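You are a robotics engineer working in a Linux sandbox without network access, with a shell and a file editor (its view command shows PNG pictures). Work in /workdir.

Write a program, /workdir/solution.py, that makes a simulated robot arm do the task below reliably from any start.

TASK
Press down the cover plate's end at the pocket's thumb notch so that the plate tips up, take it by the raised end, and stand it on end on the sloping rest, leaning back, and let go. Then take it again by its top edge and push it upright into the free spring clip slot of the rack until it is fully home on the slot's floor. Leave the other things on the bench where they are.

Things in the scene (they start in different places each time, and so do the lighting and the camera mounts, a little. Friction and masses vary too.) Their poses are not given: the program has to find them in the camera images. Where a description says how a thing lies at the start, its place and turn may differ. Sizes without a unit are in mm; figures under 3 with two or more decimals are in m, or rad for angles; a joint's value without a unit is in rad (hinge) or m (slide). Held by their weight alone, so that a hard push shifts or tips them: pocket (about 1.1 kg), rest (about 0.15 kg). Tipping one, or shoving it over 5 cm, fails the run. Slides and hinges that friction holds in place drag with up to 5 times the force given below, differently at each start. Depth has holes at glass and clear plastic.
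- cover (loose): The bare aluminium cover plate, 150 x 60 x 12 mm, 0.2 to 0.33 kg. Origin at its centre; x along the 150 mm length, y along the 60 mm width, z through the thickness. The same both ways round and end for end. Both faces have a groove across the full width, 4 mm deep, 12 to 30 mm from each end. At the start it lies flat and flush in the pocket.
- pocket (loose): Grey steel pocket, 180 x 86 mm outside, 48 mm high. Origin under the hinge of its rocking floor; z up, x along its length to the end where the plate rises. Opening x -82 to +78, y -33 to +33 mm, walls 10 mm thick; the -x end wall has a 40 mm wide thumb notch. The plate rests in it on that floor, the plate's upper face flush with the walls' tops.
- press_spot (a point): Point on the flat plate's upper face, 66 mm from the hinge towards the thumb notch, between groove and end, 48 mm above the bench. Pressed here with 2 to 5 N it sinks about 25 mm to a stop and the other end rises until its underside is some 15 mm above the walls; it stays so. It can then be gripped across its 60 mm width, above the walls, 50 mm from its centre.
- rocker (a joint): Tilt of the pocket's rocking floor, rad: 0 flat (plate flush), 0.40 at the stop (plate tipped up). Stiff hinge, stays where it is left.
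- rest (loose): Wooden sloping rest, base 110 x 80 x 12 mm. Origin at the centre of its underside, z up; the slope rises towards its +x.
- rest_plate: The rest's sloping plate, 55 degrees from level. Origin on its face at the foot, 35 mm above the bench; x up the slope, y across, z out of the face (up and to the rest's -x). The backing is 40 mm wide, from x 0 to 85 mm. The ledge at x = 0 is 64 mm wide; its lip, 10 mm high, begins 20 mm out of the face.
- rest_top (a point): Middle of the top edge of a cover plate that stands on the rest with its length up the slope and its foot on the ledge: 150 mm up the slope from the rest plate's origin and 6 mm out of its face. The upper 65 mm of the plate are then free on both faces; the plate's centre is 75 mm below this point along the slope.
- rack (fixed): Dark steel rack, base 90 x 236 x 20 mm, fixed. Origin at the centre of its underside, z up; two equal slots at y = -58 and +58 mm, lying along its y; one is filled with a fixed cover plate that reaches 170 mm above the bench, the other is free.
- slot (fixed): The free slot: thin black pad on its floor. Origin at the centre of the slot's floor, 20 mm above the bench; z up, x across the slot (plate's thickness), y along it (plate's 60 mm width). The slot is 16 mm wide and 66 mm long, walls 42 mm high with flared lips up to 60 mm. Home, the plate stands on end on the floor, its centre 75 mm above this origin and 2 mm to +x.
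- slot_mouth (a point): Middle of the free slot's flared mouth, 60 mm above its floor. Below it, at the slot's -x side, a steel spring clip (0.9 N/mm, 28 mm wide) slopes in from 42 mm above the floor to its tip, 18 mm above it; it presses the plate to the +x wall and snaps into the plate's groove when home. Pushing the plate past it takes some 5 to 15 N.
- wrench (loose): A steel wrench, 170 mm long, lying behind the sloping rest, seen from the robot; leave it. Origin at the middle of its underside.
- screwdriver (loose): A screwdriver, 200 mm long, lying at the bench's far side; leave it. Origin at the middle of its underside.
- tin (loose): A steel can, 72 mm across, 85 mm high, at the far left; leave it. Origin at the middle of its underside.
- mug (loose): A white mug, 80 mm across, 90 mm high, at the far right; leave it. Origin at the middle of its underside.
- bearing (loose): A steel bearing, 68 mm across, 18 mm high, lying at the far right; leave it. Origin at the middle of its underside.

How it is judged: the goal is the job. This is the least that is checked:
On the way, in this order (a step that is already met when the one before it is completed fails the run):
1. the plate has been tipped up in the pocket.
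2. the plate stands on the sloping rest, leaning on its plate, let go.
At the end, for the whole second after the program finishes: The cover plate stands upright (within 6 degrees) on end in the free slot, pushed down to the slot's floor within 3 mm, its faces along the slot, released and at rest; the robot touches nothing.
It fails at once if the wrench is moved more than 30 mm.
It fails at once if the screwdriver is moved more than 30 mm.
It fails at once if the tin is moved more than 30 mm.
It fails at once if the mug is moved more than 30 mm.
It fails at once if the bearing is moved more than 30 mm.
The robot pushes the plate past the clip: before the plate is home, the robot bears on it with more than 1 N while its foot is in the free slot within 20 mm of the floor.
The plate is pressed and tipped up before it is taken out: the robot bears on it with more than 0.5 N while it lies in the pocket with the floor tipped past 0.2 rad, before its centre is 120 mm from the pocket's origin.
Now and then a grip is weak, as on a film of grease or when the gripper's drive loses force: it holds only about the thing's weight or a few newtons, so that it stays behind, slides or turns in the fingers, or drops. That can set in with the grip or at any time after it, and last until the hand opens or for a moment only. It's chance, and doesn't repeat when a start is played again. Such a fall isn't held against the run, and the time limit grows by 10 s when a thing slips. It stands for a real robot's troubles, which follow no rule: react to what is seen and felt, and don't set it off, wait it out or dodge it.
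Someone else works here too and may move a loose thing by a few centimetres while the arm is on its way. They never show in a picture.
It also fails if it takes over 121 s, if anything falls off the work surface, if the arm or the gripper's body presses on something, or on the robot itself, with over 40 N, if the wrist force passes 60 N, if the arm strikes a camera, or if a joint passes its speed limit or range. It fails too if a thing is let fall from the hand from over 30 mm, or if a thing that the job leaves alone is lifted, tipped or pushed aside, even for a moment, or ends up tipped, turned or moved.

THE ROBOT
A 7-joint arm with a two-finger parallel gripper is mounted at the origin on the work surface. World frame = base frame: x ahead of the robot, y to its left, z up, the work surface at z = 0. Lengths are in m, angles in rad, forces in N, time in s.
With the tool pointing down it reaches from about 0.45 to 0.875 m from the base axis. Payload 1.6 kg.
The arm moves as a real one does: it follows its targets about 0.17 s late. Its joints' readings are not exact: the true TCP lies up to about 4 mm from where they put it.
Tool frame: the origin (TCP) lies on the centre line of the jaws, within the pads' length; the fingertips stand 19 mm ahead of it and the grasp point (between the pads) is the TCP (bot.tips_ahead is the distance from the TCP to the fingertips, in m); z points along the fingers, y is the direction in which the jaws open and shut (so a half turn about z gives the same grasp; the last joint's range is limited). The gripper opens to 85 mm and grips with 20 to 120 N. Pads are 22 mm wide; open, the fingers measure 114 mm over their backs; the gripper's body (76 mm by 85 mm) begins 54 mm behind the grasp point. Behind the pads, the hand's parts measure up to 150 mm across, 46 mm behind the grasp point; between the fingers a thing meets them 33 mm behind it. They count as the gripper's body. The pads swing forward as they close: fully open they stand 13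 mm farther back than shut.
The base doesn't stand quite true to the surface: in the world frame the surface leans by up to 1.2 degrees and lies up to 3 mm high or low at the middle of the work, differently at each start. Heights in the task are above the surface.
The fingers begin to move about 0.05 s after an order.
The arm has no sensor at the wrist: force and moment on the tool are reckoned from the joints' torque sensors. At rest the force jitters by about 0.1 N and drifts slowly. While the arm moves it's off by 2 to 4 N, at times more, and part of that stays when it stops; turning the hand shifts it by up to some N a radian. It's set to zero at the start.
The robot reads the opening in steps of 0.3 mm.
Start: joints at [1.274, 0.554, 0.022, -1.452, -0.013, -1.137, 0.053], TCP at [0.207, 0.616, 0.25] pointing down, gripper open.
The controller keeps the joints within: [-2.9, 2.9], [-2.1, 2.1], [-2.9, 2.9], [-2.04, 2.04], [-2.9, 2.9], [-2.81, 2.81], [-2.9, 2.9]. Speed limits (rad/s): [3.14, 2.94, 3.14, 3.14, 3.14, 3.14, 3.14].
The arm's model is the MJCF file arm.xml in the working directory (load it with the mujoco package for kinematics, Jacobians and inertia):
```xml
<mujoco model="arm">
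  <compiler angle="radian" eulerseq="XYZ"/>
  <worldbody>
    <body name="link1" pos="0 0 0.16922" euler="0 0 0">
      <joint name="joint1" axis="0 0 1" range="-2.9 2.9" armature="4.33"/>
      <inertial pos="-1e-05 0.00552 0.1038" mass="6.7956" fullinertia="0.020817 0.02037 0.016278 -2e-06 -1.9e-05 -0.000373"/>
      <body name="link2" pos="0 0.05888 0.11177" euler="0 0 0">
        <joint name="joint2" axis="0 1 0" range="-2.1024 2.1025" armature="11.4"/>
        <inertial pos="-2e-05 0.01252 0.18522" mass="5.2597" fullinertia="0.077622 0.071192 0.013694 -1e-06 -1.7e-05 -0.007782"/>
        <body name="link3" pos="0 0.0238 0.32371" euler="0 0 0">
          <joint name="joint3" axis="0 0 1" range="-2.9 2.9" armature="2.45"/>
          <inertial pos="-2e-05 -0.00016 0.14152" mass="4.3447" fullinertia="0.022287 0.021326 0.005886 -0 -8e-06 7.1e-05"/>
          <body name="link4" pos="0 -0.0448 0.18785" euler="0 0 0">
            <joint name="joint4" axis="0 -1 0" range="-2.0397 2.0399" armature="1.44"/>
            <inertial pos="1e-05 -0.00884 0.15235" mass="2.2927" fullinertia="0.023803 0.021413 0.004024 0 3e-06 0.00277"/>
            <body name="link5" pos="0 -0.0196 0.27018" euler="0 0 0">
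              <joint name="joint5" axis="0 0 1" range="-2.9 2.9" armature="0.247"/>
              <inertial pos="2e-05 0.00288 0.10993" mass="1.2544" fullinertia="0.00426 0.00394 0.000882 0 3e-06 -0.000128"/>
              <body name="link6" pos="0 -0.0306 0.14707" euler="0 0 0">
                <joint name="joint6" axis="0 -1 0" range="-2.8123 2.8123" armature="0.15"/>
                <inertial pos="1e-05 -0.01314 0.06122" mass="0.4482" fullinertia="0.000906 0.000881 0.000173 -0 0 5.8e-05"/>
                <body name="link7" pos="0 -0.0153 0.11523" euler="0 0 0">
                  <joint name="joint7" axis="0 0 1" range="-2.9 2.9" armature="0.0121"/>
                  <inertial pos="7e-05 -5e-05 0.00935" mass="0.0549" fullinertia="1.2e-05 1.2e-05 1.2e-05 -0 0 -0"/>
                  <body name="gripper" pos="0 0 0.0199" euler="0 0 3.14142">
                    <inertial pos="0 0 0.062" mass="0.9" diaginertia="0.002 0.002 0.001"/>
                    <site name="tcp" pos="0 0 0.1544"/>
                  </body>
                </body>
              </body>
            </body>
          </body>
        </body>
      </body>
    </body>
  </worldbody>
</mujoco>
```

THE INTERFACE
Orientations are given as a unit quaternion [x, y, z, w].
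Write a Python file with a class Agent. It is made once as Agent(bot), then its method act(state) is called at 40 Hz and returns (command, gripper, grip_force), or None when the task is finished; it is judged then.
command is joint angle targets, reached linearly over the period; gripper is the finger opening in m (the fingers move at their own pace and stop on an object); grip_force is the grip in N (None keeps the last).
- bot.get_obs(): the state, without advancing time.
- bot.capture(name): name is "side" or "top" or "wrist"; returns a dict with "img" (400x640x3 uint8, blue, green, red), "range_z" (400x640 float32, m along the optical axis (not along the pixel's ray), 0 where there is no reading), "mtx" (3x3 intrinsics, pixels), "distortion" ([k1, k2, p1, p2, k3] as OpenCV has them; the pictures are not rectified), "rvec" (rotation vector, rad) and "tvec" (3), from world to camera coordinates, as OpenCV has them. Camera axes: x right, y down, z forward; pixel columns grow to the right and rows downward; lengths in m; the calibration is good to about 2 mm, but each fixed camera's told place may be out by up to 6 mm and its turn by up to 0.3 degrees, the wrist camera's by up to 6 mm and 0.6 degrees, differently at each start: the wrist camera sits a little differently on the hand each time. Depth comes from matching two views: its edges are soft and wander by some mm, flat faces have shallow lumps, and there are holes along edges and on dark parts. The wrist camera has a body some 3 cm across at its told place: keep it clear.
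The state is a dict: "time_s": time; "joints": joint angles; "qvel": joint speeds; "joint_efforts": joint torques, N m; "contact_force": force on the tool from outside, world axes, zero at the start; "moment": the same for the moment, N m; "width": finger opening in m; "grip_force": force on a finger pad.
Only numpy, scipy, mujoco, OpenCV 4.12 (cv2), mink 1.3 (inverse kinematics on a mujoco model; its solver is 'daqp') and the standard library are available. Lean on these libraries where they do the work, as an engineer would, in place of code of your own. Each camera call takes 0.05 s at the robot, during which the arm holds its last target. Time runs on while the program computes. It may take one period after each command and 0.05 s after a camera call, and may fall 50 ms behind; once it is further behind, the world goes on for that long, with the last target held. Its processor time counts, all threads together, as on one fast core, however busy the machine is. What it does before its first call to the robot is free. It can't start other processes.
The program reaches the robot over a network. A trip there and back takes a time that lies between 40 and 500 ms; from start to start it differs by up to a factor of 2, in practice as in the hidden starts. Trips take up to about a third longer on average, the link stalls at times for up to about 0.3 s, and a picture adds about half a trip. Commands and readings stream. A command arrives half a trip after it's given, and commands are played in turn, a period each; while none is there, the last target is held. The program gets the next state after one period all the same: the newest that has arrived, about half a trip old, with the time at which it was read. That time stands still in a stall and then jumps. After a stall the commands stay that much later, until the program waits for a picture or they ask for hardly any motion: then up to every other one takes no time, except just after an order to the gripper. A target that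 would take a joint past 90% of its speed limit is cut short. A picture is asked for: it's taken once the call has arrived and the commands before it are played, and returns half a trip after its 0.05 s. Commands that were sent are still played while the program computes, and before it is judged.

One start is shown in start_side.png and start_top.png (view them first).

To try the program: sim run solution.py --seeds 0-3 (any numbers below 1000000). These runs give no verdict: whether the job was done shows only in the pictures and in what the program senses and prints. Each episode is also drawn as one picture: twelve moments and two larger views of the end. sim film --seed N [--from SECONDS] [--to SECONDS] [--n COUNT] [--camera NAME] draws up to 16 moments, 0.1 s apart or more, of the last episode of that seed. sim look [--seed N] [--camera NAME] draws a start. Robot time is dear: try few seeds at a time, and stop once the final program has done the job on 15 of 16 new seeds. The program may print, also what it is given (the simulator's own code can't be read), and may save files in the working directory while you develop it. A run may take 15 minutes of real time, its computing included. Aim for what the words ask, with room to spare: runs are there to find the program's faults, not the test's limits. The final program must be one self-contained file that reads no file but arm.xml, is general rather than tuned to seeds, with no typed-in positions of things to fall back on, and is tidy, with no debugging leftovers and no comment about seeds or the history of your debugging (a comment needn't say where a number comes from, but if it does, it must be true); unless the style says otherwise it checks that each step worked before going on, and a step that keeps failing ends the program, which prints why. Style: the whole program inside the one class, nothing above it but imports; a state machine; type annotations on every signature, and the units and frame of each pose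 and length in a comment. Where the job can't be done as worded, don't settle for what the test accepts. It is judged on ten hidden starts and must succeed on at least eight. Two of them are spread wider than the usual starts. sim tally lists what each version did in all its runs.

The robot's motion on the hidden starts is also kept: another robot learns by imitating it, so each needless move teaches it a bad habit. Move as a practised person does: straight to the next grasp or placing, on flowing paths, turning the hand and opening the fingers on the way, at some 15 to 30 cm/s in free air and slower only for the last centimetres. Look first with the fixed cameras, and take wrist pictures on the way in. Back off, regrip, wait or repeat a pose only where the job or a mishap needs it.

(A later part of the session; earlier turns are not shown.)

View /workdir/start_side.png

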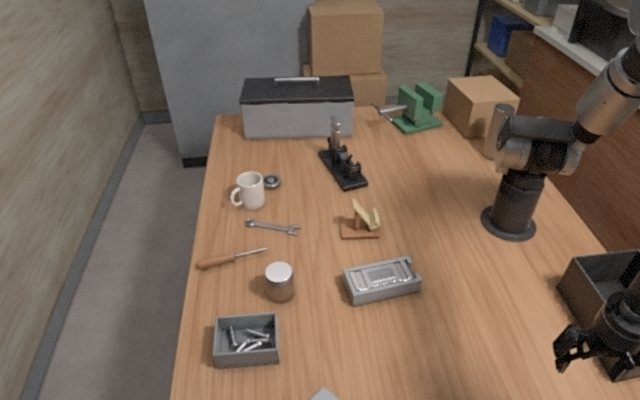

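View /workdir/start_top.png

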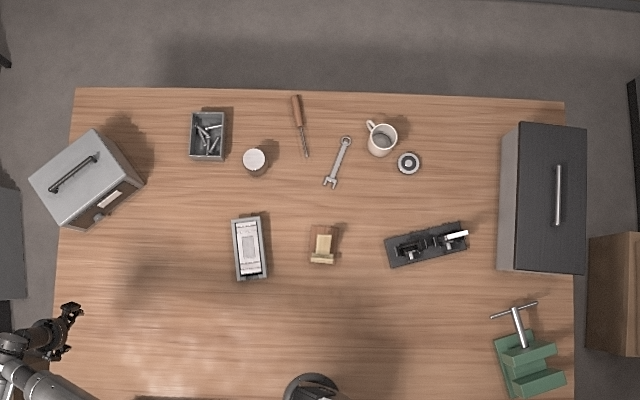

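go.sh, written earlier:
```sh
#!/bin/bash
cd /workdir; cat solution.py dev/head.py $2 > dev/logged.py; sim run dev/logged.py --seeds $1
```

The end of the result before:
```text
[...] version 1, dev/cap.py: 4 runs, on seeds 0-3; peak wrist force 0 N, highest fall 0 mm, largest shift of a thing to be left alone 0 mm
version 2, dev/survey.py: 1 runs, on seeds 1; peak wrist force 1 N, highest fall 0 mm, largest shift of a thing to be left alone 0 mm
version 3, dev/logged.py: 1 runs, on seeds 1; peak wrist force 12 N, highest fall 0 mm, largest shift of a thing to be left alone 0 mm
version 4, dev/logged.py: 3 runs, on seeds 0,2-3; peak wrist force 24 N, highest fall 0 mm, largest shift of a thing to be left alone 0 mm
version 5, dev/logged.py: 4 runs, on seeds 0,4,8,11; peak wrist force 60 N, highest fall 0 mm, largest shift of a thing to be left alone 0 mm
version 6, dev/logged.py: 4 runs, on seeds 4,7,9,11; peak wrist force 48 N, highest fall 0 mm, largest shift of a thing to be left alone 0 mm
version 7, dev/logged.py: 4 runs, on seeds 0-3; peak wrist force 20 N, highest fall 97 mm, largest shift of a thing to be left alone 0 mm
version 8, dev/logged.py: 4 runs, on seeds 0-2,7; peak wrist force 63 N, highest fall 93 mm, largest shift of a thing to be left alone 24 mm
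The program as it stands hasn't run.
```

```bash
cd /workdir && dev/go.sh 1,2 "dev/f1.py dev/fault.py"
```

```text
seed 1: ran (40.59 s, 0.95 s of it while the program computed)
  peaks (forces smoothed over 0.04 s; joint_speed as a share of its limit): {'wrist_N': 12.42, 'joint_speed': 0.52}
  printed:
    [0.0] survey
    ID 72139 shift [2.1 3.5 2.2]
       pocket [ 551.1 -347.8] 27 miss 0.22
       rest [567.4 112.1] -9 miss 0.12
       rack [549.6 394. ] -4 miss 0.27
    [1.2] press
       pocket True [  0.9 -11.5   0. ] [ 0.   0.  -0.3] sup 124
    [8.9] take
       pocket True [0.2 1.6 0. ] [ 0.   0.  -0.2] sup 146
       plate True [-0.  -0.2  0.4] [0.1 1.5 0.3] sup 93
    [12.7] stand
       held True [-0.4  0.  -1.9] [-0. -1. -0.] sup 72 w 57.8
       rest True [ 5.7 -3.2  0. ] [0.  0.  1.9] sup 96
    [18.3] regrip
       rest True [-4.3 -0.3  0. ] [ 0.   0.  -0.2] sup 93
       plate True [-1.  -1.4  1.4] [-0.1 -0.5 -0.3] sup 20
    [23.0] insert
       FAULT ('insert', 0.5, 0.3, 0.022) 23.5417
       HALT 24.4917 [ 3.7  2.4 -2.1] 0.003718
    24.9 s: the plate slipped out of the fingers; going to 'find'
    [24.9] find
       pocket False [0. 0. 0.] [ 0.  0. -0.] sup 0
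       rest True [-2.1  2.4  0. ] [0.  0.  0.9] sup 26
       rack True [ 5.4 -2.   0. ] [0.  0.  0.3] sup 197
       seek wrist False [578.8 105.9  99.9] [0.82, 0.0, 0.57]
       pocket True [0.5 9.3 0. ] [0.  0.  1.7] sup 147
       rest True [-2.6  2.9  0. ] [ 0.   0.  -0.8] sup 28
       rack True [-2.4  3.1  0. ] [ 0.   0.  -1.2] sup 137
       seek top True [569.8 114.9  97.3] [0.79, -0.03, 0.61]
    [27.6] regrip
       rest True [ 2.  -5.1  0. ] [ 0.   0.  -0.9] sup 106
       plate True [ 6.4 -6.6 -2.4] [-2.4 -1.2 -1.7] sup 16
    [31.9] insert
       turn [-0.8  1.3  0. ]
       held True [-0.1  0.6  0. ] [ 0. -0.  0.] sup 17 w 11.4
       rack True [ 2.4 -3.2  0. ] [0.  0.  1.1] sup 172
    [34.4] push
    [37.5] check
       rack True [ 0.3 -0.4  0. ] [ 0.   0.  -0.1] sup 177
       plate True [0.2 0.8 0.7] [ 0.  -0.5 -0.3] sup 18
    The plate is home in the slot.
       F press:13 take:11 stand:18 regrip:8 insert:8 find:3 regrip:4 insert:5 push:8 check:3
seed 2: ran (44.13 s, 1.04 s of it while the program computed)
  peaks (forces smoothed over 0.04 s; joint_speed as a share of its limit): {'wrist_N': 9.54, 'joint_speed': 0.53}; upsets: ['rest was moved 19 mm at 13.3 s']
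  printed:
    [0.0] survey
    ID 90163 shift [ 4.2 -1.3  0.2]
       pocket [583.3 349. ] -19 miss 0.18
       rest [521.8 -72. ] -1 miss 0.11
       rack [ 624.3 -244.1] -14 miss 0.24
    [1.0] press
       pocket True [-7.2 -1.3  0. ] [0.  0.  1.1] sup 99
    [5.5] take
       pocket True [-0.3  0.2  0. ] [0. 0. 0.] sup 144
       plate True [-0.5 -0.4  0.5] [0.  0.4 0.5] sup 89
    [9.1] stand
       held True [-0.9 -0.  -0.9] [-0.  -0.6 -0. ] sup 68 w 57.8
       rest True [-2.3  4.9  0. ] [ 0.   0.  -2.9] sup 100
    [14.3] regrip
       rest True [  0.6 -10.2   0. ] [ 0.   0.  -2.1] sup 96
       plate True [ 2.5 -0.4 -2. ] [-1.4  2.5 -1. ] sup 19
    [18.4] insert
       FAULT ('insert', 1.0, 0.3, 0.022) 19.425
       turn [ 1.7  1.2 -0. ]
    20.7 s: the plate slipped out of the fingers; going to 'find'
    [20.7] find
       pocket False [0. 0. 0.] [ 0.  0. -0.] sup 0
       rest False [0. 0. 0.] [0. 0. 0.] sup -18
       rack True [1.9 1.8 0. ] [ 0.   0.  -2.1] sup 171
       seek wrist False [530.7 -68.1 100.8] [0.79, -0.0, 0.61]
       pocket True [4. 1. 0.] [ 0.   0.  -0.6] sup 190
       rest True [-4.3  9.1  0. ] [0.  0.  5.3] sup 70
       rack True [-4.  -3.1  0. ] [ 0.   0.  -0.5] sup 104
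       seek top True [ 548.6 -126.8   57.2] [0.75, 0.03, 0.66]
    [22.8] take
       pocket False [0. 0. 0.] [ 0.  0. -0.] sup 0
       rest True [-0.9  6.5  0. ] [ 0.   0.  -3.8] sup 95
       rack True [0.3 1.6 0. ] [0.  0.  0.2] sup 104
       plate True [ 19.4 -14.7 -14.1] [-3.4 -0.1  5.1] sup 90
    [27.0] stand
       held True [-0.8  0.  -0.6] [ 0.  -0.3  0. ] sup 69 w 58.3
       rest True [ 0.5 -1.3  0. ] [0.  0.  1.6] sup 97
    [31.7] regrip
       rest True [-3.7 -0.3  0. ] [ 0.   0.  -1.8] sup 93
       plate True [-0.4 -1.8  1.8] [ 0.3  1.5 -0.3] sup 19
    [35.8] insert
       turn [ 1.9  0.8 -0. ]
       held True [-0.1  0.2  0. ] [0.  0.  0.1] sup 18 w 11.4
       rack True [4.1 1.  0. ] [0.  0.  0.1] sup 178
    [38.1] push
    [41.2] check
       rack True [-0.2  1.1  0. ] [ 0.   0.  -0.1] sup 177
       plate True [ 0.5 -0.9  1. ] [-0.1 -0.2  0.1] sup 18
    The plate is home in the slot.
       F press:7 take:8 stand:12 regrip:4 insert:8 find:1 take:4 stand:8 regrip:5 insert:9 push:10 check:2
seed 1 drawn, picture: /workdir/pics/film_27_1.png
seed 2 drawn, picture: /workdir/pics/film_27_2.png
2 run
```

```bash
cd /workdir && cat > dev/short.py <<'E'
_p=Base._push
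def _push(s):
    first=not hasattr(s,'pushed'); s.pushed=1
    if first: s.SLOT_FLOOR=0.032
    r=yield from _p(s)
    s.SLOT_FLOOR=0.020
    if r=='check': s.plate=s._plate_in_slot(0.0)
    return r
Base._push=_push
E
dev/go.sh 12 dev/short.py
```

```text
seed 12: ran (49.64 s, 1.08 s of it while the program computed)
  peaks (forces smoothed over 0.04 s; joint_speed as a share of its limit): {'wrist_N': 12.0, 'joint_speed': 0.48}
  printed:
    [0.0] survey
    ID 53110 shift [-2.1 -0.2  5.1]
       pocket [ 486.5 -216.7] 2 miss 0.22
       rest [556.1 -36.9] -15 miss 0.10
       rack [588.  208.3] -15 miss 0.27
    [1.0] press
       pocket True [-2.  -6.5  0. ] [0.  0.  4.1] sup 87
    [7.8] take
       pocket True [0.8 2.1 0. ] [ 0.  0. -0.] sup 142
       plate True [-0.5  0.3  0.5] [0.1 0.5 0. ] sup 88
    [11.3] stand
       held True [-0.7 -0.  -1.5] [-0.  -1.1  0. ] sup 72 w 57.8
       rest True [ 8.2 -1.7  0. ] [ 0.   0.  -1.8] sup 94
    [15.6] regrip
       rest True [-6.4 -1.9  0. ] [0.  0.  0.6] sup 84
       plate True [-2.1 -2.9  3.7] [0.3 0.5 0.4] sup 28
    [19.7] insert
       turn [-2.6  1.3  0. ]
       held True [-0.1  0.1  0. ] [ 0.  -0.   0.1] sup 18 w 11.4
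       rack True [0.  2.1 0. ] [0.  0.  1.6] sup 197
    [22.3] push
    [25.3] check
       rack True [-0.3 -0.6  0. ] [ 0.   0.  -0.1] sup 158
       plate True [11.5  0.7  3.4] [ 0.2  3.6 -0. ] sup 12
    26.7 s: the plate is not seen in the slot; going to 'find'
    [26.7] find
       pocket False [0. 0. 0.] [ 0.  0. -0.] sup 0
       rest False [ 0. -0.  0.] [0. 0. 0.] sup 0
       rack True [ 0.3 -0.2  0. ] [ 0.   0.  -0.1] sup 151
       seek wrist True [598.3 267.5 106.6] [1.0, 0.0, 0.09]
    [27.7] take
       pocket False [0. 0. 0.] [ 0.  0. -0.] sup 0
       rest True [-2.1  3.8  0. ] [0. 0. 0.] sup 120
       rack True [-0.8  2.9  0. ] [0.  0.  0.5] sup 107
       plate True [ -1.1  26.8 -21.3] [-2.2 -4.8  5.6] sup 32
    [32.1] stand
       held True [-9.4 -0.   1.3] [-0.   1.2 -0. ] sup 6 w 58.6
       rest True [ 5.  -3.7  0. ] [ 0.   0.  -0.2] sup 95
    [37.0] regrip
       rest True [-2.8 -0.3  0. ] [ 0.   0.  -0.6] sup 80
       plate True [ 0.2 -2.1  0.7] [0.1 0.9 0.1] sup 27
    [41.1] insert
       turn [-2.7  1.4  0. ]
       held True [-0.2  0.4  0. ] [-0. -0. -0.] sup 18 w 11.4
       rack True [ 0.8 -2.1  0. ] [ 0.   0.  -0.2] sup 200
    [43.7] push
    [46.7] check
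       rack True [-0.3 -0.7  0. ] [0.  0.  0.2] sup 163
       plate True [0.3 0.3 0.7] [-0.2  1.3  0.3] sup 17
    The plate is home in the slot.
       F press:7 take:6 stand:13 regrip:5 insert:7 push:10 check:1 find:1 take:5 stand:18 regrip:4 insert:6 push:11 check:3
seed 12 drawn, picture: /workdir/pics/film_28_12.png
1 run
```

```bash
cd /workdir && cat dev/ed.py; awk 'length>120{print FILENAME": "FNR": "length}' solution.py; python - <<'E'
import re,ast
s=open('solution.py').read()
t=ast.parse(s)
c=[n for n in t.body if isinstance(n,ast.ClassDef)][0]
names=set()
for n in c.body:
    if isinstance(n,ast.FunctionDef): names.add(n.name)
    if isinstance(n,ast.Assign):
        for x in ast.walk(n.targets[0]):
            if isinstance(x,ast.Name): names.add(x.id)
names|=set(re.findall(r'self\.(\w+)\s*(?::[^=\n]*)?=[^=]',s))
for n in sorted(names):
    k=len(re.findall(r'\b'+n+r'\b',s))
    if k<2: print('unused',n)
for n in ast.walk(t):
    if isinstance(n,ast.Lambda): print('lambda',n.lineno)
    if isinstance(n,ast.FunctionDef):
        if n.returns is None or any(a.annotation is None and a.arg not in('self','cls') for a in n.args.args): print('ann',n.name)
        if not ast.get_docstring(n): print('nodoc',n.name)
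E
python -m pyflakes solution.py 2>&1 | head
```

View /workdir/pics/film_28_12.png

```text
def edit(pairs,f='/workdir/solution.py'):
    s=open(f).read()
    for a,b in pairs:
        assert s.count(a)==1,(s.count(a),a); s=s.replace(a,b)
    open(f,'w').write(s)
def between(a,b,new,f='/workdir/solution.py'):
    s=open(f).read(); assert s.count(a)==1,a; i=s.index(a); j=s.index(b,i); open(f,'w').write(s[:i]+new+s[j:])
solution.py: 1004: 121
unused __init__
unused act
nodoc __init__
nodoc act
nodoc _run
nodoc _pocket_guesses
nodoc _slot_guesses
nodoc _is_in_pocket
nodoc _is_on_rest
nodoc _is_in_slot
nodoc _wait
nodoc _height_at
nodoc _fixed_plate
nodoc _look_wrist
nodoc _fit_plate
nodoc _first
nodoc _thinned
nodoc fit
```

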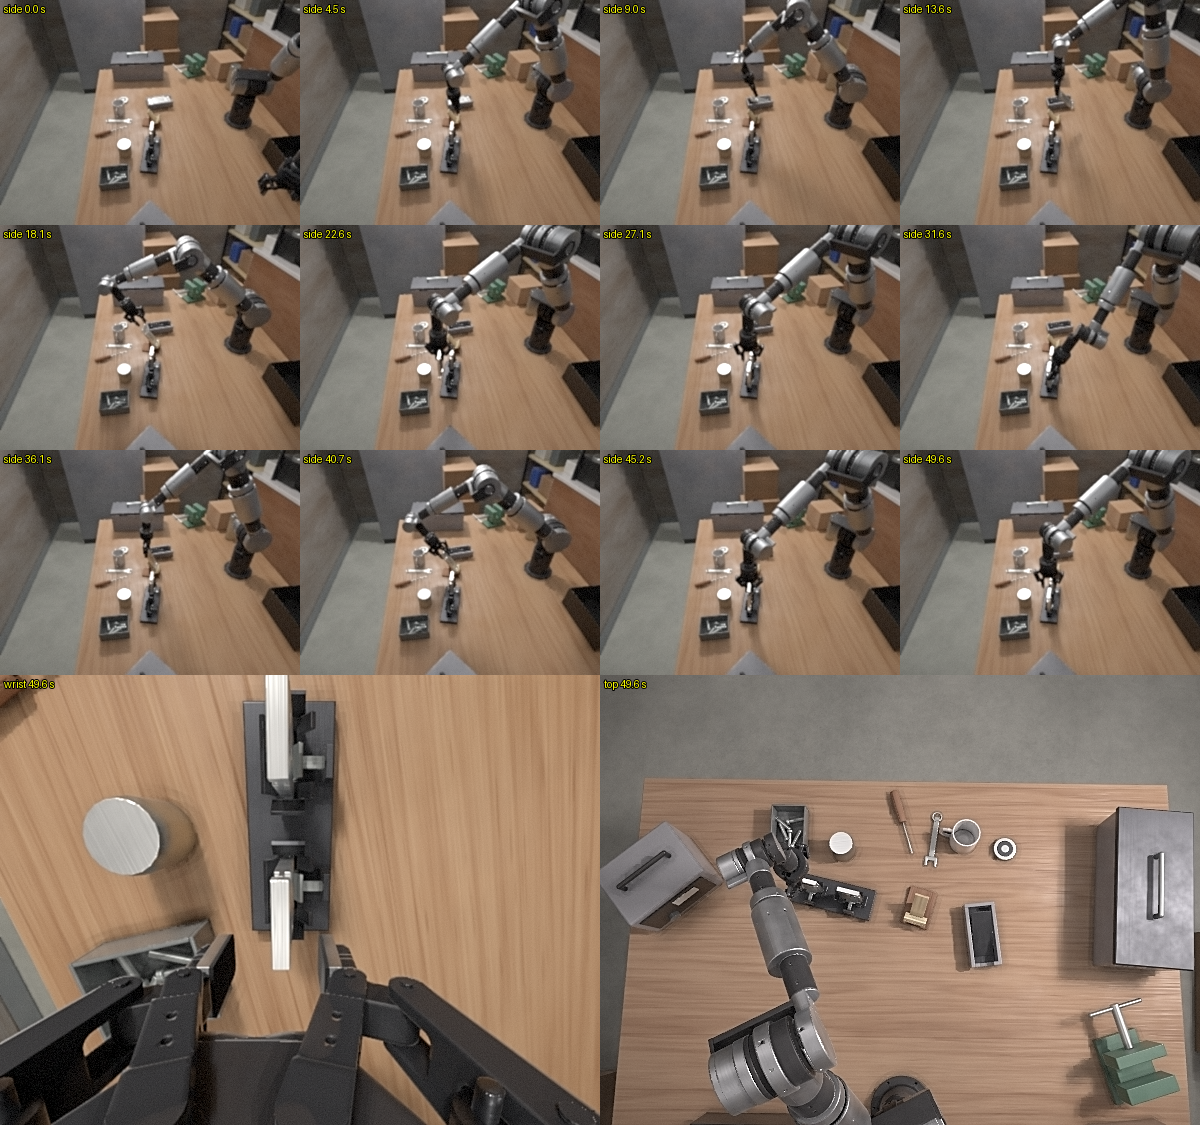

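```bash
cd /workdir && cat > /tmp/e.py <<'E'
from ed import *
edit([
('''    def _is_in_slot(self) -> bool:
''','''    def _is_in_slot(self) -> bool:
        """Whether the plate's foot is in the free slot, home or not."""
'''),
("np.all(np.abs(foot[1:]) < 0.008) and","np.all(np.abs(foot[1:]) < 0.016) and"),
('''        return bool(lowest > -1.5 * self.view["noise"] and plate[2, 3] > (0.034 if self._is_in_pocket(plate) else 0.004))
''','''        least = 0.034 if self._is_in_pocket(plate) else 0.004       # m, height of its centre
        return bool(lowest > -1.5 * self.view["noise"] and plate[2, 3] > least)
'''),
('''tuple[NDArray, float, float]]:
        self.obs = state
''','''tuple[NDArray, float, float]]:
        """Joint targets (rad), jaw opening (m) and grip (N) for one period; None when finished."""
        self.obs = state
'''),
('''    def _run(self) -> Generator[None, None, None]:
''','''    def _run(self) -> Generator[None, None, None]:
        """Runs the states until the job is done or one of them keeps failing."""
'''),
('''    def _pocket_guesses(self) -> list[NDArray]:
''','''    def _pocket_guesses(self) -> list[NDArray]:
        """Plate poses in the pocket, from fully tipped to flat."""
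'''),
('''    def _slot_guesses(self) -> list[NDArray]:
''','''    def _slot_guesses(self) -> list[NDArray]:
        """Plate poses in the free slot, from home to 0.03 m above it."""
'''),
('''    def _is_in_pocket(self, plate: NDArray) -> bool:
''','''    def _is_in_pocket(self, plate: NDArray) -> bool:
        """Whether a plate pose lies lengthwise between the pocket's walls."""
'''),
('''    def _is_on_rest(self) -> bool:
''','''    def _is_on_rest(self) -> bool:
        """Whether the plate stands on the rest's ledge and leans on its backing."""
'''),
('''    def _height_at(self, heights: NDArray, points: NDArray) -> NDArray:
''','''    def _height_at(self, heights: NDArray, points: NDArray) -> NDArray:
        """A height map's values (m) under points (m, bench frame)."""
'''),
('''    def _fixed_plate(self) -> NDArray:
''','''    def _fixed_plate(self) -> NDArray:
        """Pose of the plate that fills the rack's other slot."""
'''),
('''    def _fit_plate(self, guess: NDArray, points: NDArray) -> NDArray:
''','''    def _fit_plate(self, guess: NDArray, points: NDArray) -> NDArray:
        """The pose of a free plate, fitted to points (m, bench frame)."""
'''),
('"""Corrects the wrist camera\'s told place by where it sees the open pads; the arm is at rest."""','"""Corrects the wrist camera\'s told place by where it sees the open fingers; the arm is at rest."""'),
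('calibrates the wrist camera on the finger pads."""','calibrates the wrist camera on the fingers."""'),
('''    Units: m, rad, N, s; only the shape tables are in mm. A pose is a 4x4 matrix, in the bench
    frame unless said otherwise. Frames:''','''    Units: m, rad, N, s; only the shape tables are in mm. A pose is a 4x4 matrix, in the bench
    frame unless said otherwise; a route is a list of (tool pose, speed in m/s). Frames:'''),
])
E
PYTHONPATH=dev python /tmp/e.py; dev/go.sh 13 dev/short.py
```

```text
seed 13: ran (31.99 s, 0.53 s of it while the program computed)
  peaks (forces smoothed over 0.04 s; joint_speed as a share of its limit): {'wrist_N': 11.71, 'joint_speed': 0.45}; upsets: ['rest was moved 32 mm at 3.9 s']
  printed:
    [0.0] survey
    ID 33785 shift [-0.1 -3.5  3.9]
       pocket [ 447.  -300.4] -10 miss 0.22
       rest [615.1 -89.7] -19 miss 0.10
       rack [519.3 187.3] -17 miss 0.23
    [0.7] press
       pocket True [ -6.3 -11.3   0. ] [ 0.  0. -4.] sup 100
    [7.6] take
       pocket True [0.1 1.8 0. ] [ 0.   0.  -0.4] sup 146
       plate True [-0.5  0.2  0.2] [0.1 0.7 0.2] sup 95
    [10.9] stand
       held True [-1.2 -0.  -1.7] [-0.  -1.1  0. ] sup 81 w 57.8
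       rest True [ -9.6 -37.    0. ] [0. 0. 2.] sup 103
    [15.1] regrip
       rest True [-6.8  0.3  0. ] [0.  0.  0.2] sup 82
       plate True [-2.4 -2.3  3.9] [-0.1  0.7  0.1] sup 24
    [19.0] insert
       turn [ 3.1 -2.4  0. ]
       held True [-0.2 -0.  -0. ] [ 0.  -0.   0.4] sup 17 w 11.4
       rack True [-2.9 -3.2  0. ] [ 0.   0.  -0.6] sup 201
    [21.9] push
    [24.9] check
       rack True [-0.5 -0.3  0. ] [ 0.   0.  -0.2] sup 162
       plate True [11.7  0.7  3.4] [-0.3  3.8 -0.2] sup 10
    28.0 s: the plate is not fully home; going to 'push'
    [28.0] push
    [29.3] check
       rack True [ 0.1 -0.1  0. ] [0.  0.  0.1] sup 170
       plate True [ 0.  -0.6  0.8] [-0.3  1.4  0.2] sup 18
    The plate is home in the slot.
       F press:7 take:6 stand:17 regrip:8 insert:5 push:8 check:4 push:9 check:4
seed 13 drawn, picture: /workdir/pics/film_29_13.png
1 run
```

```bash
cd /workdir && sim run solution.py --seeds 100-103
```

```text
seed 100: ran (32.38 s, 0.62 s of it while the program computed)
  peaks (forces smoothed over 0.04 s; joint_speed as a share of its limit): {'wrist_N': 10.4, 'joint_speed': 0.54}
  printed:
    10.4 s: the plate slipped out of the fingers; going to 'find'
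    The plate is home in the slot.
seed 101: ran (26.57 s, 0.38 s of it while the program computed)
  peaks (forces smoothed over 0.04 s; joint_speed as a share of its limit): {'wrist_N': 17.3, 'joint_speed': 0.57}
  printed:
    The plate is home in the slot.
seed 102: ran (24.98 s, 0.28 s of it while the program computed)
  peaks (forces smoothed over 0.04 s; joint_speed as a share of its limit): {'wrist_N': 11.84, 'joint_speed': 0.45}; upsets: ['rest was moved 26 mm at 10.6 s']
  printed:
    The plate is home in the slot.
seed 103: ran (27.99 s, 0.33 s of it while the program computed)
  peaks (forces smoothed over 0.04 s; joint_speed as a share of its limit): {'wrist_N': 11.88, 'joint_speed': 0.56}; upsets: ['rest was moved 18 mm at 4.1 s']
  printed:
    The plate is home in the slot.
seed 100 drawn, picture: /workdir/pics/film_33_100.png
seed 101 drawn, picture: /workdir/pics/film_33_101.png
seed 102 drawn, picture: /workdir/pics/film_33_102.png
seed 103 drawn, picture: /workdir/pics/film_33_103.png
4 run
```

View /workdir/pics/film_33_100.png

```bash
cd /workdir && cat > dev/ends.py <<'E'
import sys,glob,cv2,numpy as np
rows=[]
for s in sys.argv[1:]:
    f=sorted(glob.glob(f'pics/film_*_{s}.png'),key=lambda f:int(f.split('_')[1]))[-1]
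    im=cv2.imread(f)[675:]; cv2.putText(im,s,(10,50),0,1,(0,0,255),2); rows.append(im)
cv2.imwrite('pics/ends.png',np.vstack(rows))
E
python dev/ends.py 101 102 103
```

View /workdir/pics/ends.png

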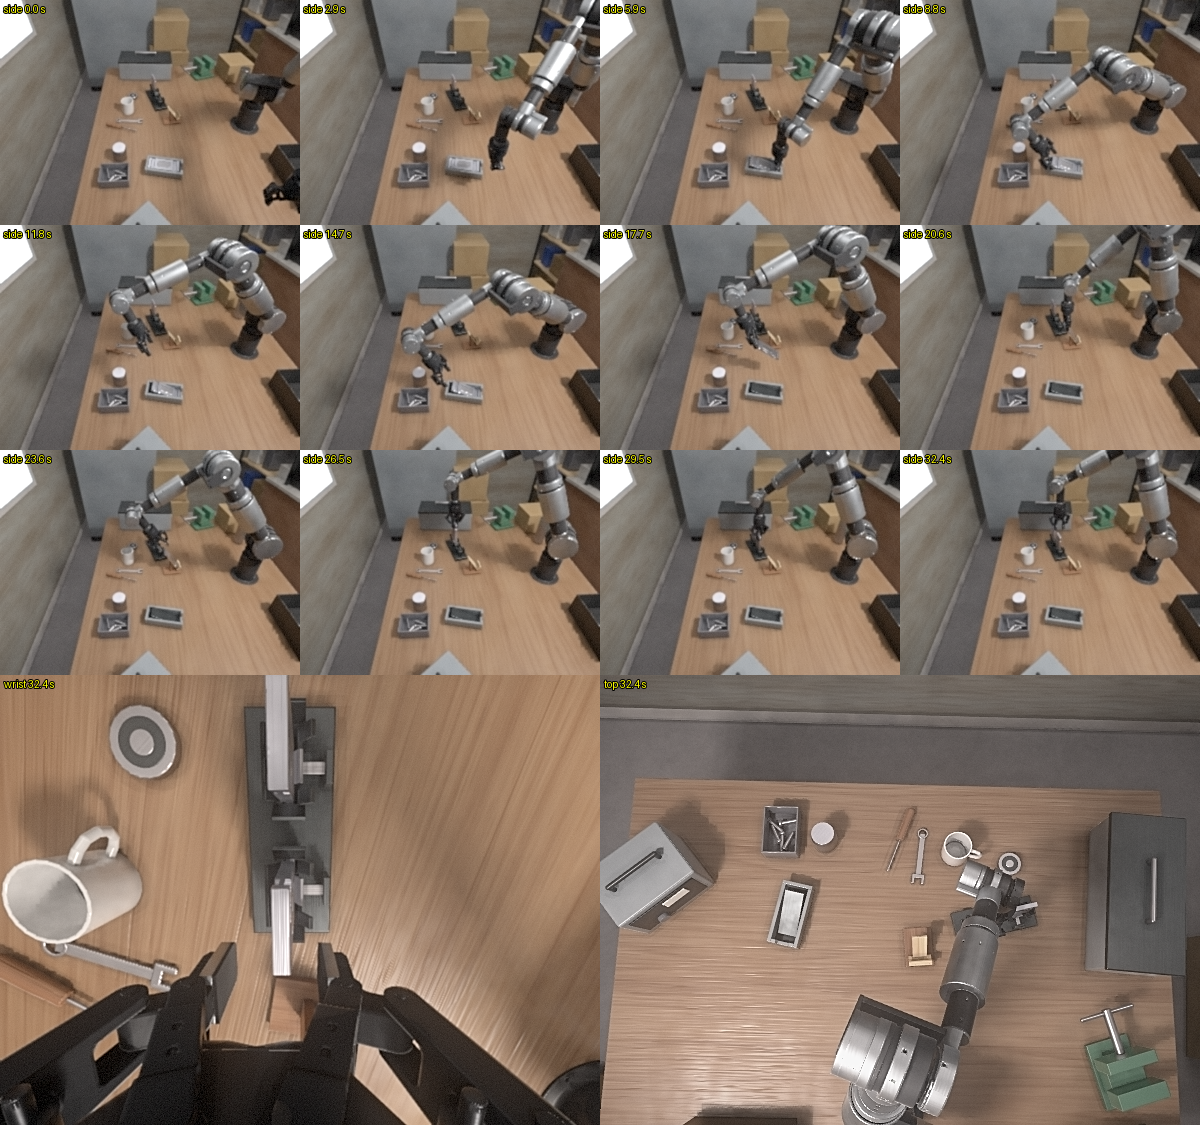

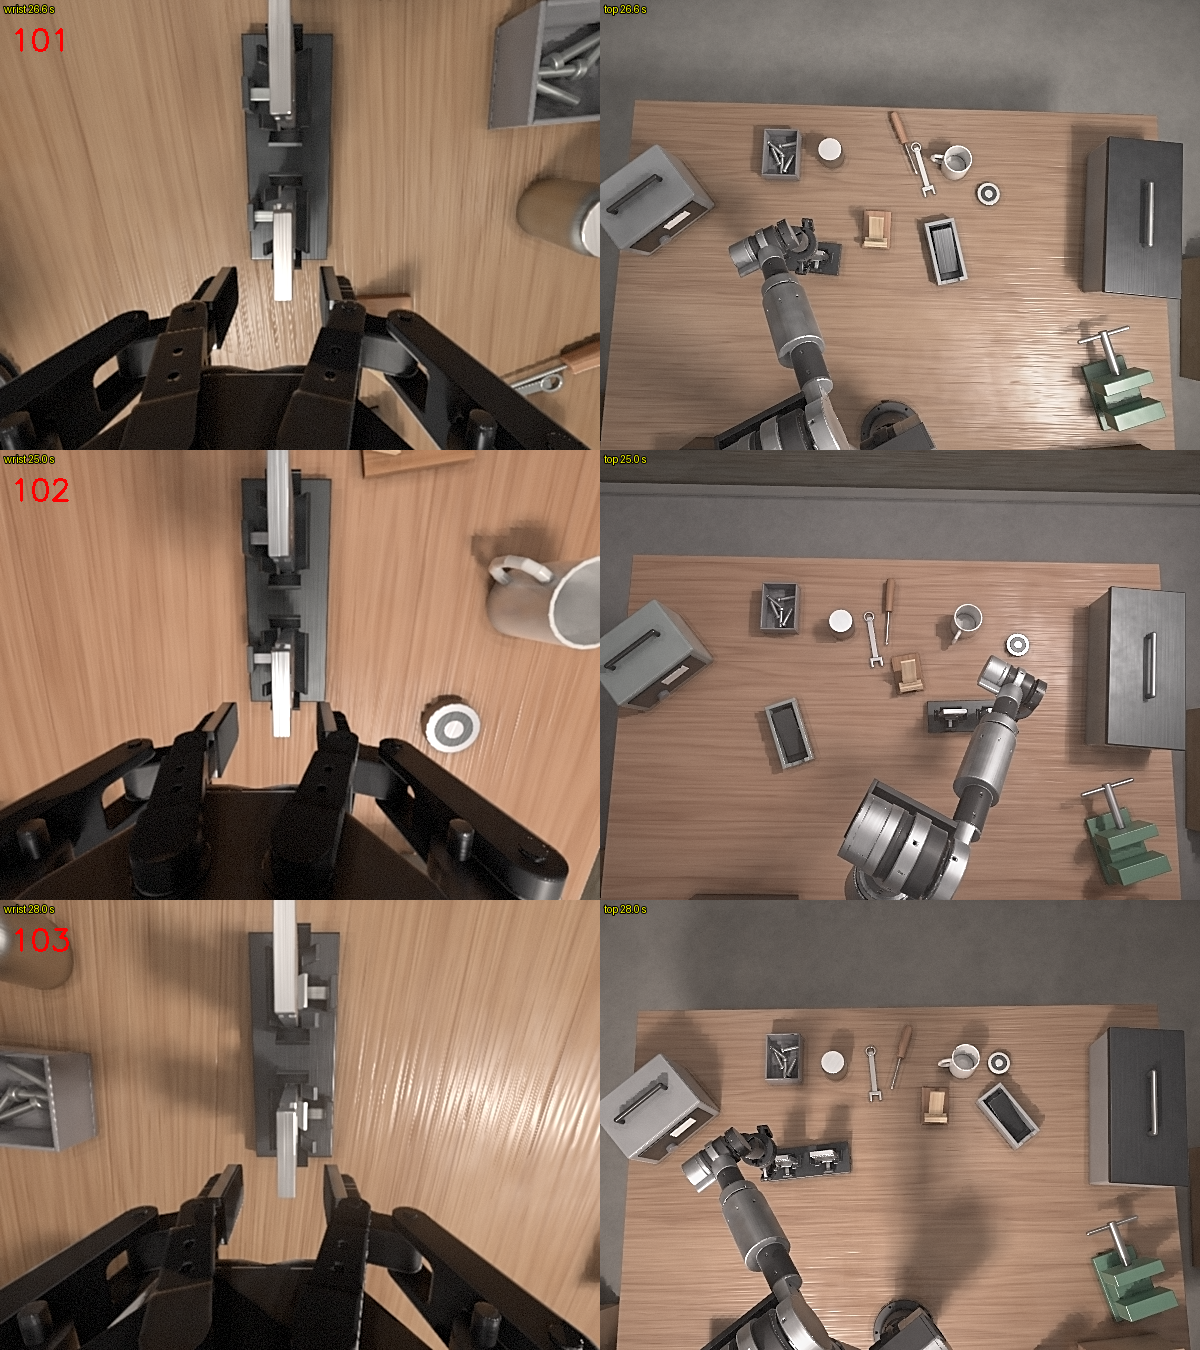

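```bash
cd /workdir && sim run solution.py --seeds 104-107 && python dev/ends.py 104 105 106 107
```

```text
seed 104: ran (24.8 s, 0.42 s of it while the program computed)
  peaks (forces smoothed over 0.04 s; joint_speed as a share of its limit): {'wrist_N': 8.16, 'joint_speed': 0.52}
  printed:
    The plate is home in the slot.
seed 105: ran (50.73 s, 2.58 s of it while the program computed)
  peaks (forces smoothed over 0.04 s; joint_speed as a share of its limit): {'wrist_N': 17.67, 'joint_speed': 0.58}; upsets: ['rest was moved 29 mm at 13.0 s']
  printed:
    16.4 s: the plate is not seen standing on the rest; going to 'find'
    19.3 s: there is no room to grip the plate; going to 'find'
    21.2 s: there is no room to grip the plate; going to 'find'
    23.1 s: there is no room to grip the plate; going to 'find'
    The plate is home in the slot.
seed 106: ran (27.6 s, 0.3 s of it while the program computed)
  peaks (forces smoothed over 0.04 s; joint_speed as a share of its limit): {'wrist_N': 11.96, 'joint_speed': 0.42}
  printed:
    The plate is home in the slot.
seed 107: ran (34.73 s, 0.81 s of it while the program computed)
  peaks (forces smoothed over 0.04 s; joint_speed as a share of its limit): {'wrist_N': 9.58, 'joint_speed': 0.4}
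  printed:
    11.5 s: the plate slipped out of the fingers; going to 'find'
    The plate is home in the slot.
seed 104 drawn, picture: /workdir/pics/film_37_104.png
seed 105 drawn, picture: /workdir/pics/film_37_105.png
seed 106 drawn, picture: /workdir/pics/film_37_106.png
seed 107 drawn, picture: /workdir/pics/film_37_107.png
4 run
```

```bash
cd /workdir && sim film --seed 105 --from 12 --to 18 --n 16 --camera wrist; sim film --seed 105 --from 12 --to 42 --n 16 --camera side
```

View /workdir/pics/ends.png

```text
picture: /workdir/pics/part_6_105.png
picture: /workdir/pics/part_7_105.png
```

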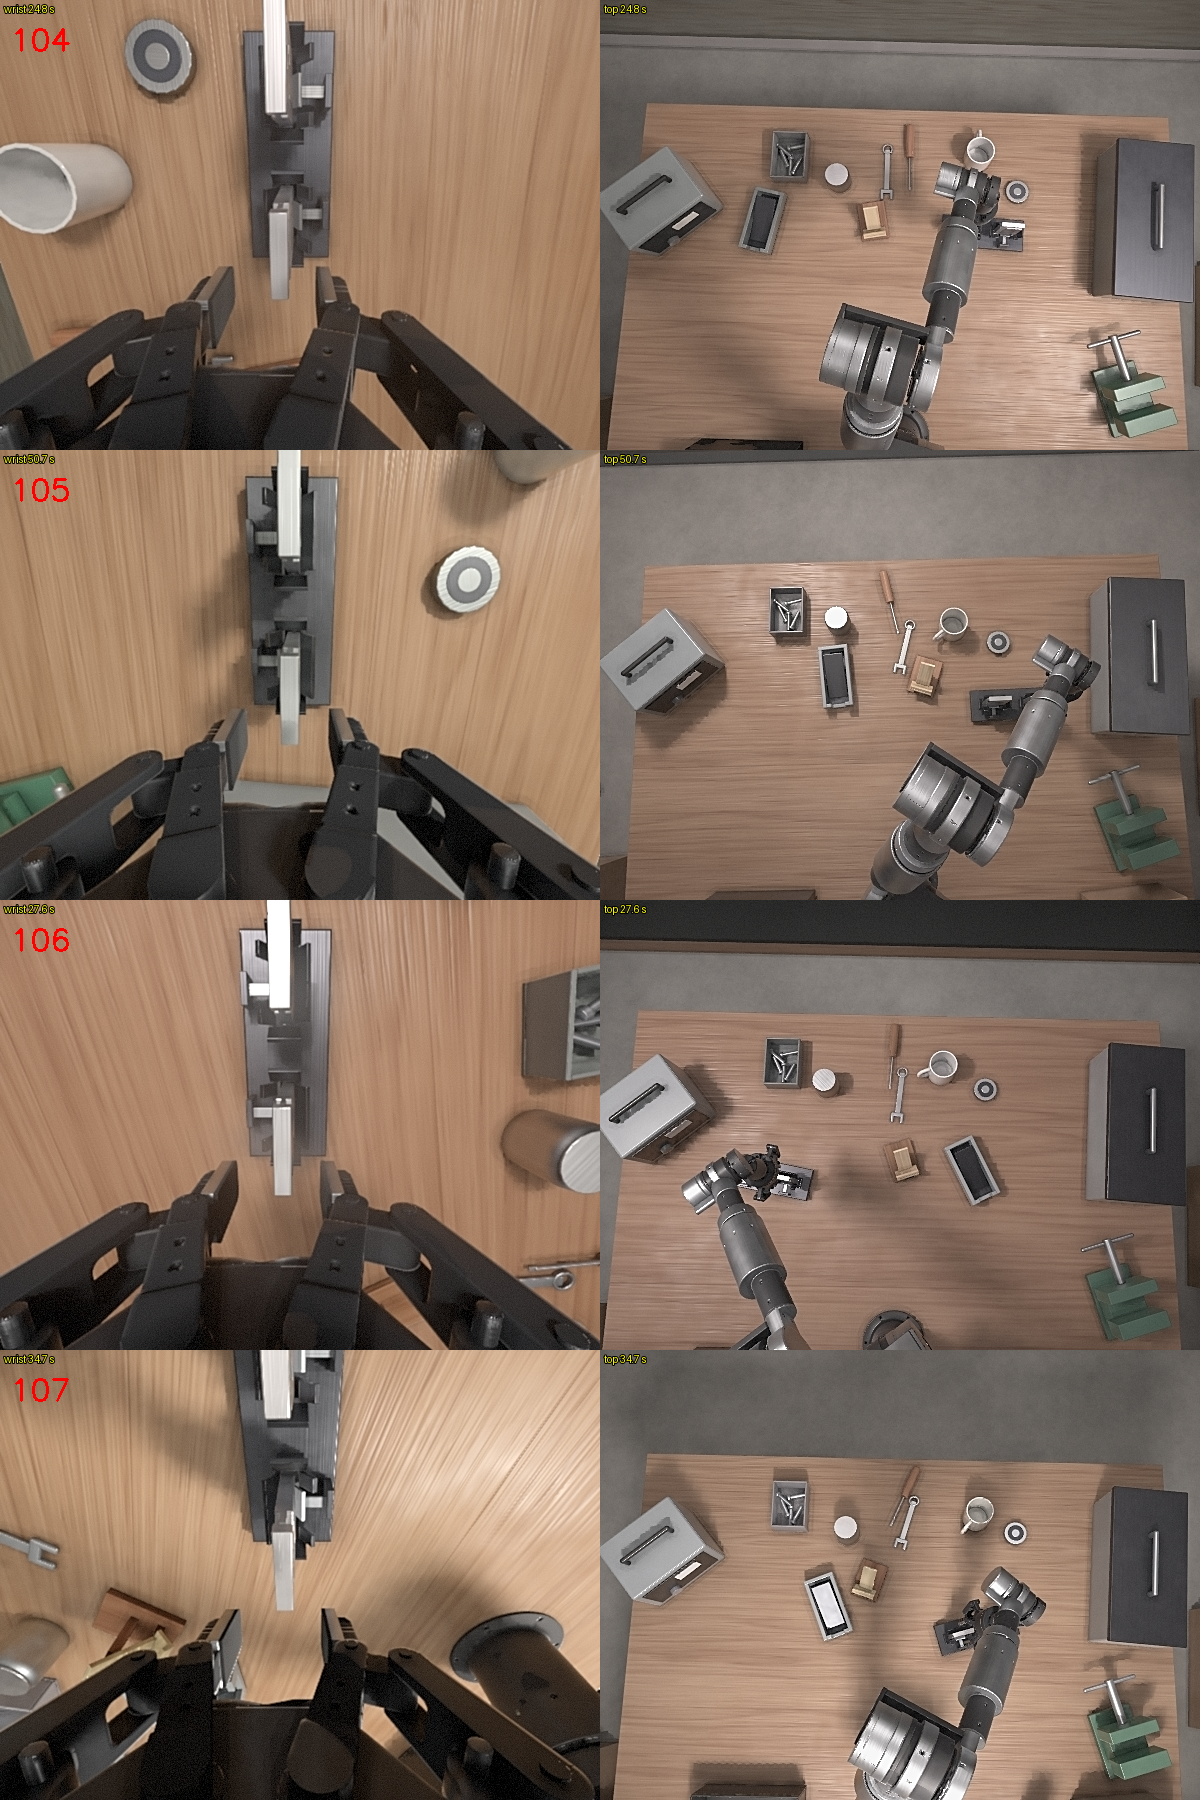

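View /workdir/pics/part_6_105.png

View /workdir/pics/part_7_105.png

```bash
cd /workdir && sim tally | tail -3
```

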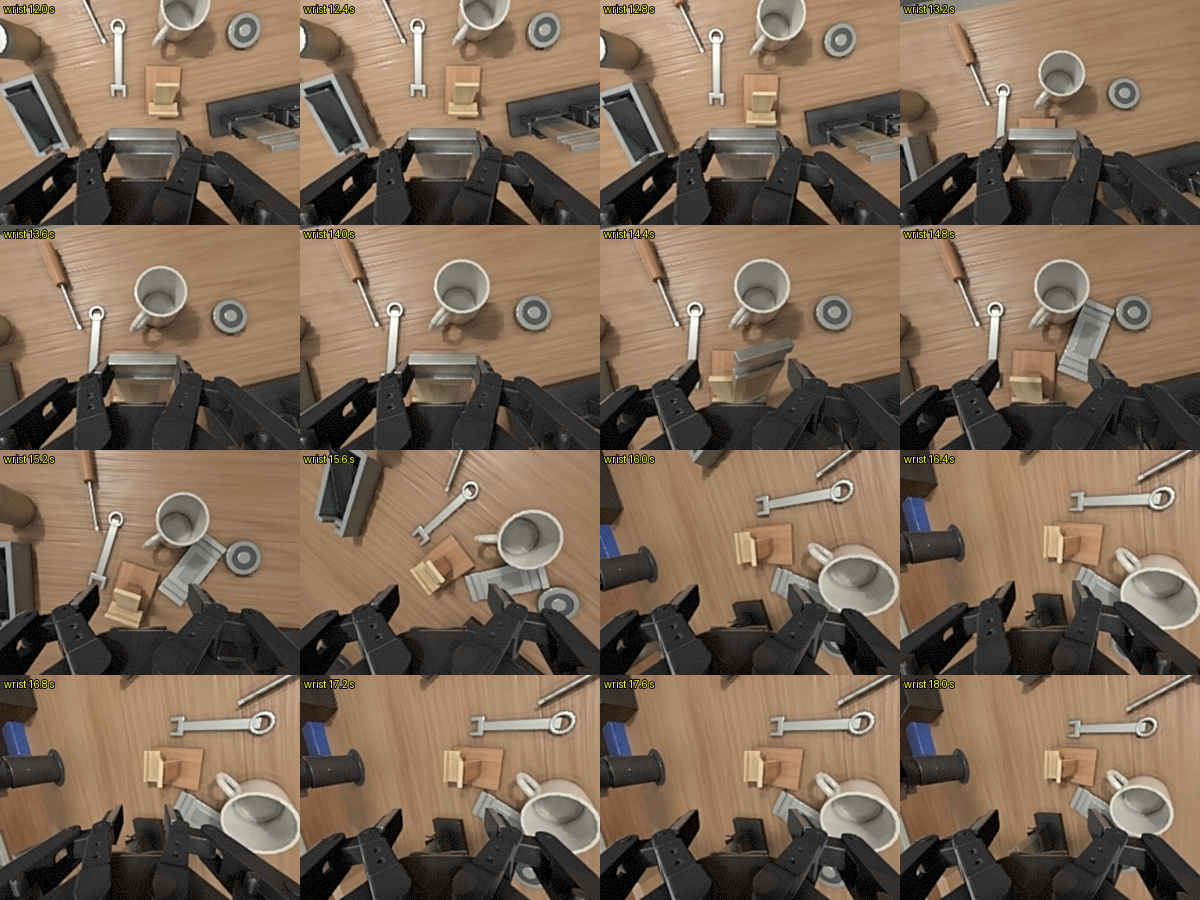

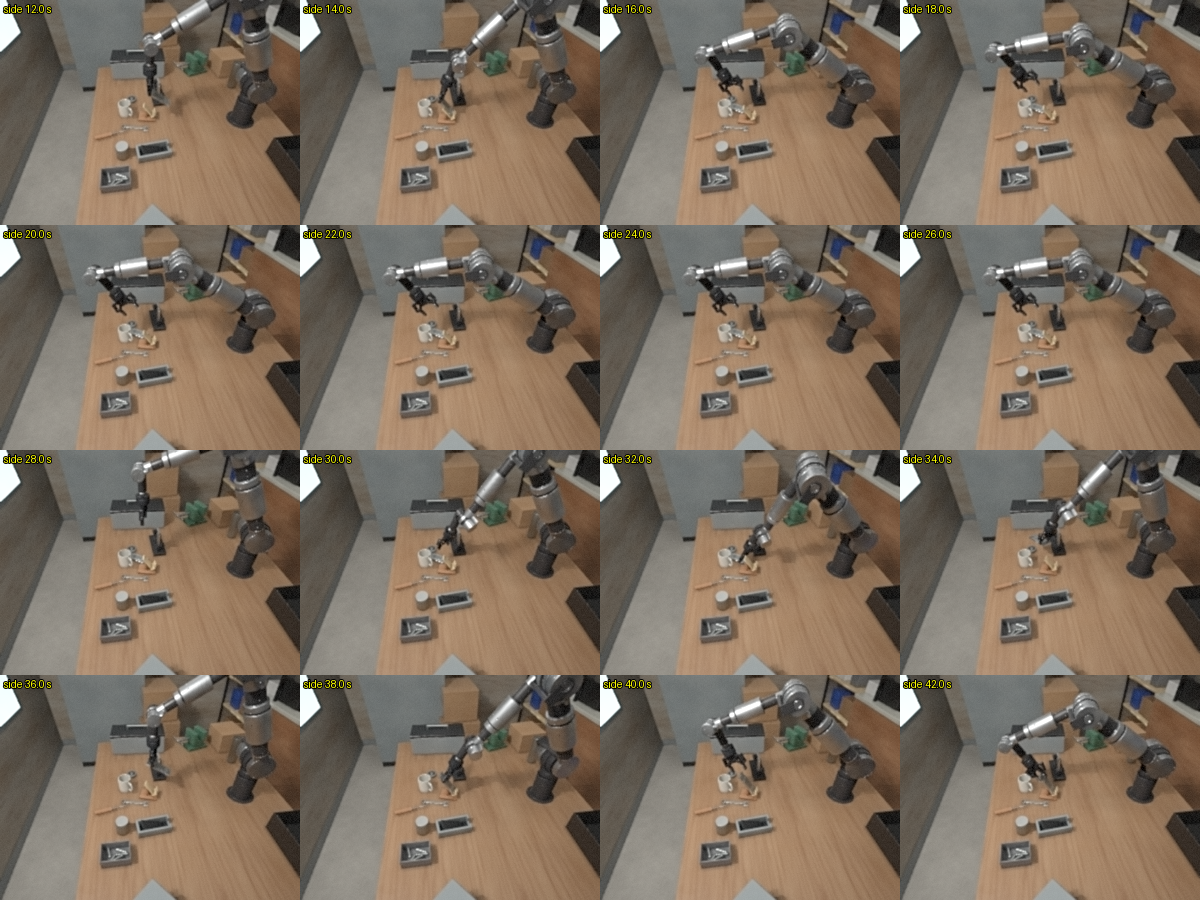

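```text
version 10, dev/logged.py: 1 runs, on seeds 12; peak wrist force 12 N, highest fall 0 mm, largest shift of a thing to be left alone 0 mm
version 11, dev/logged.py: 1 runs, on seeds 13; peak wrist force 12 N, highest fall 0 mm, largest shift of a thing to be left alone 0 mm
version 12, solution.py as it stands: 8 runs, on seeds 100-107; peak wrist force 18 N, highest fall 24 mm, largest shift of a thing to be left alone 1 mm
```

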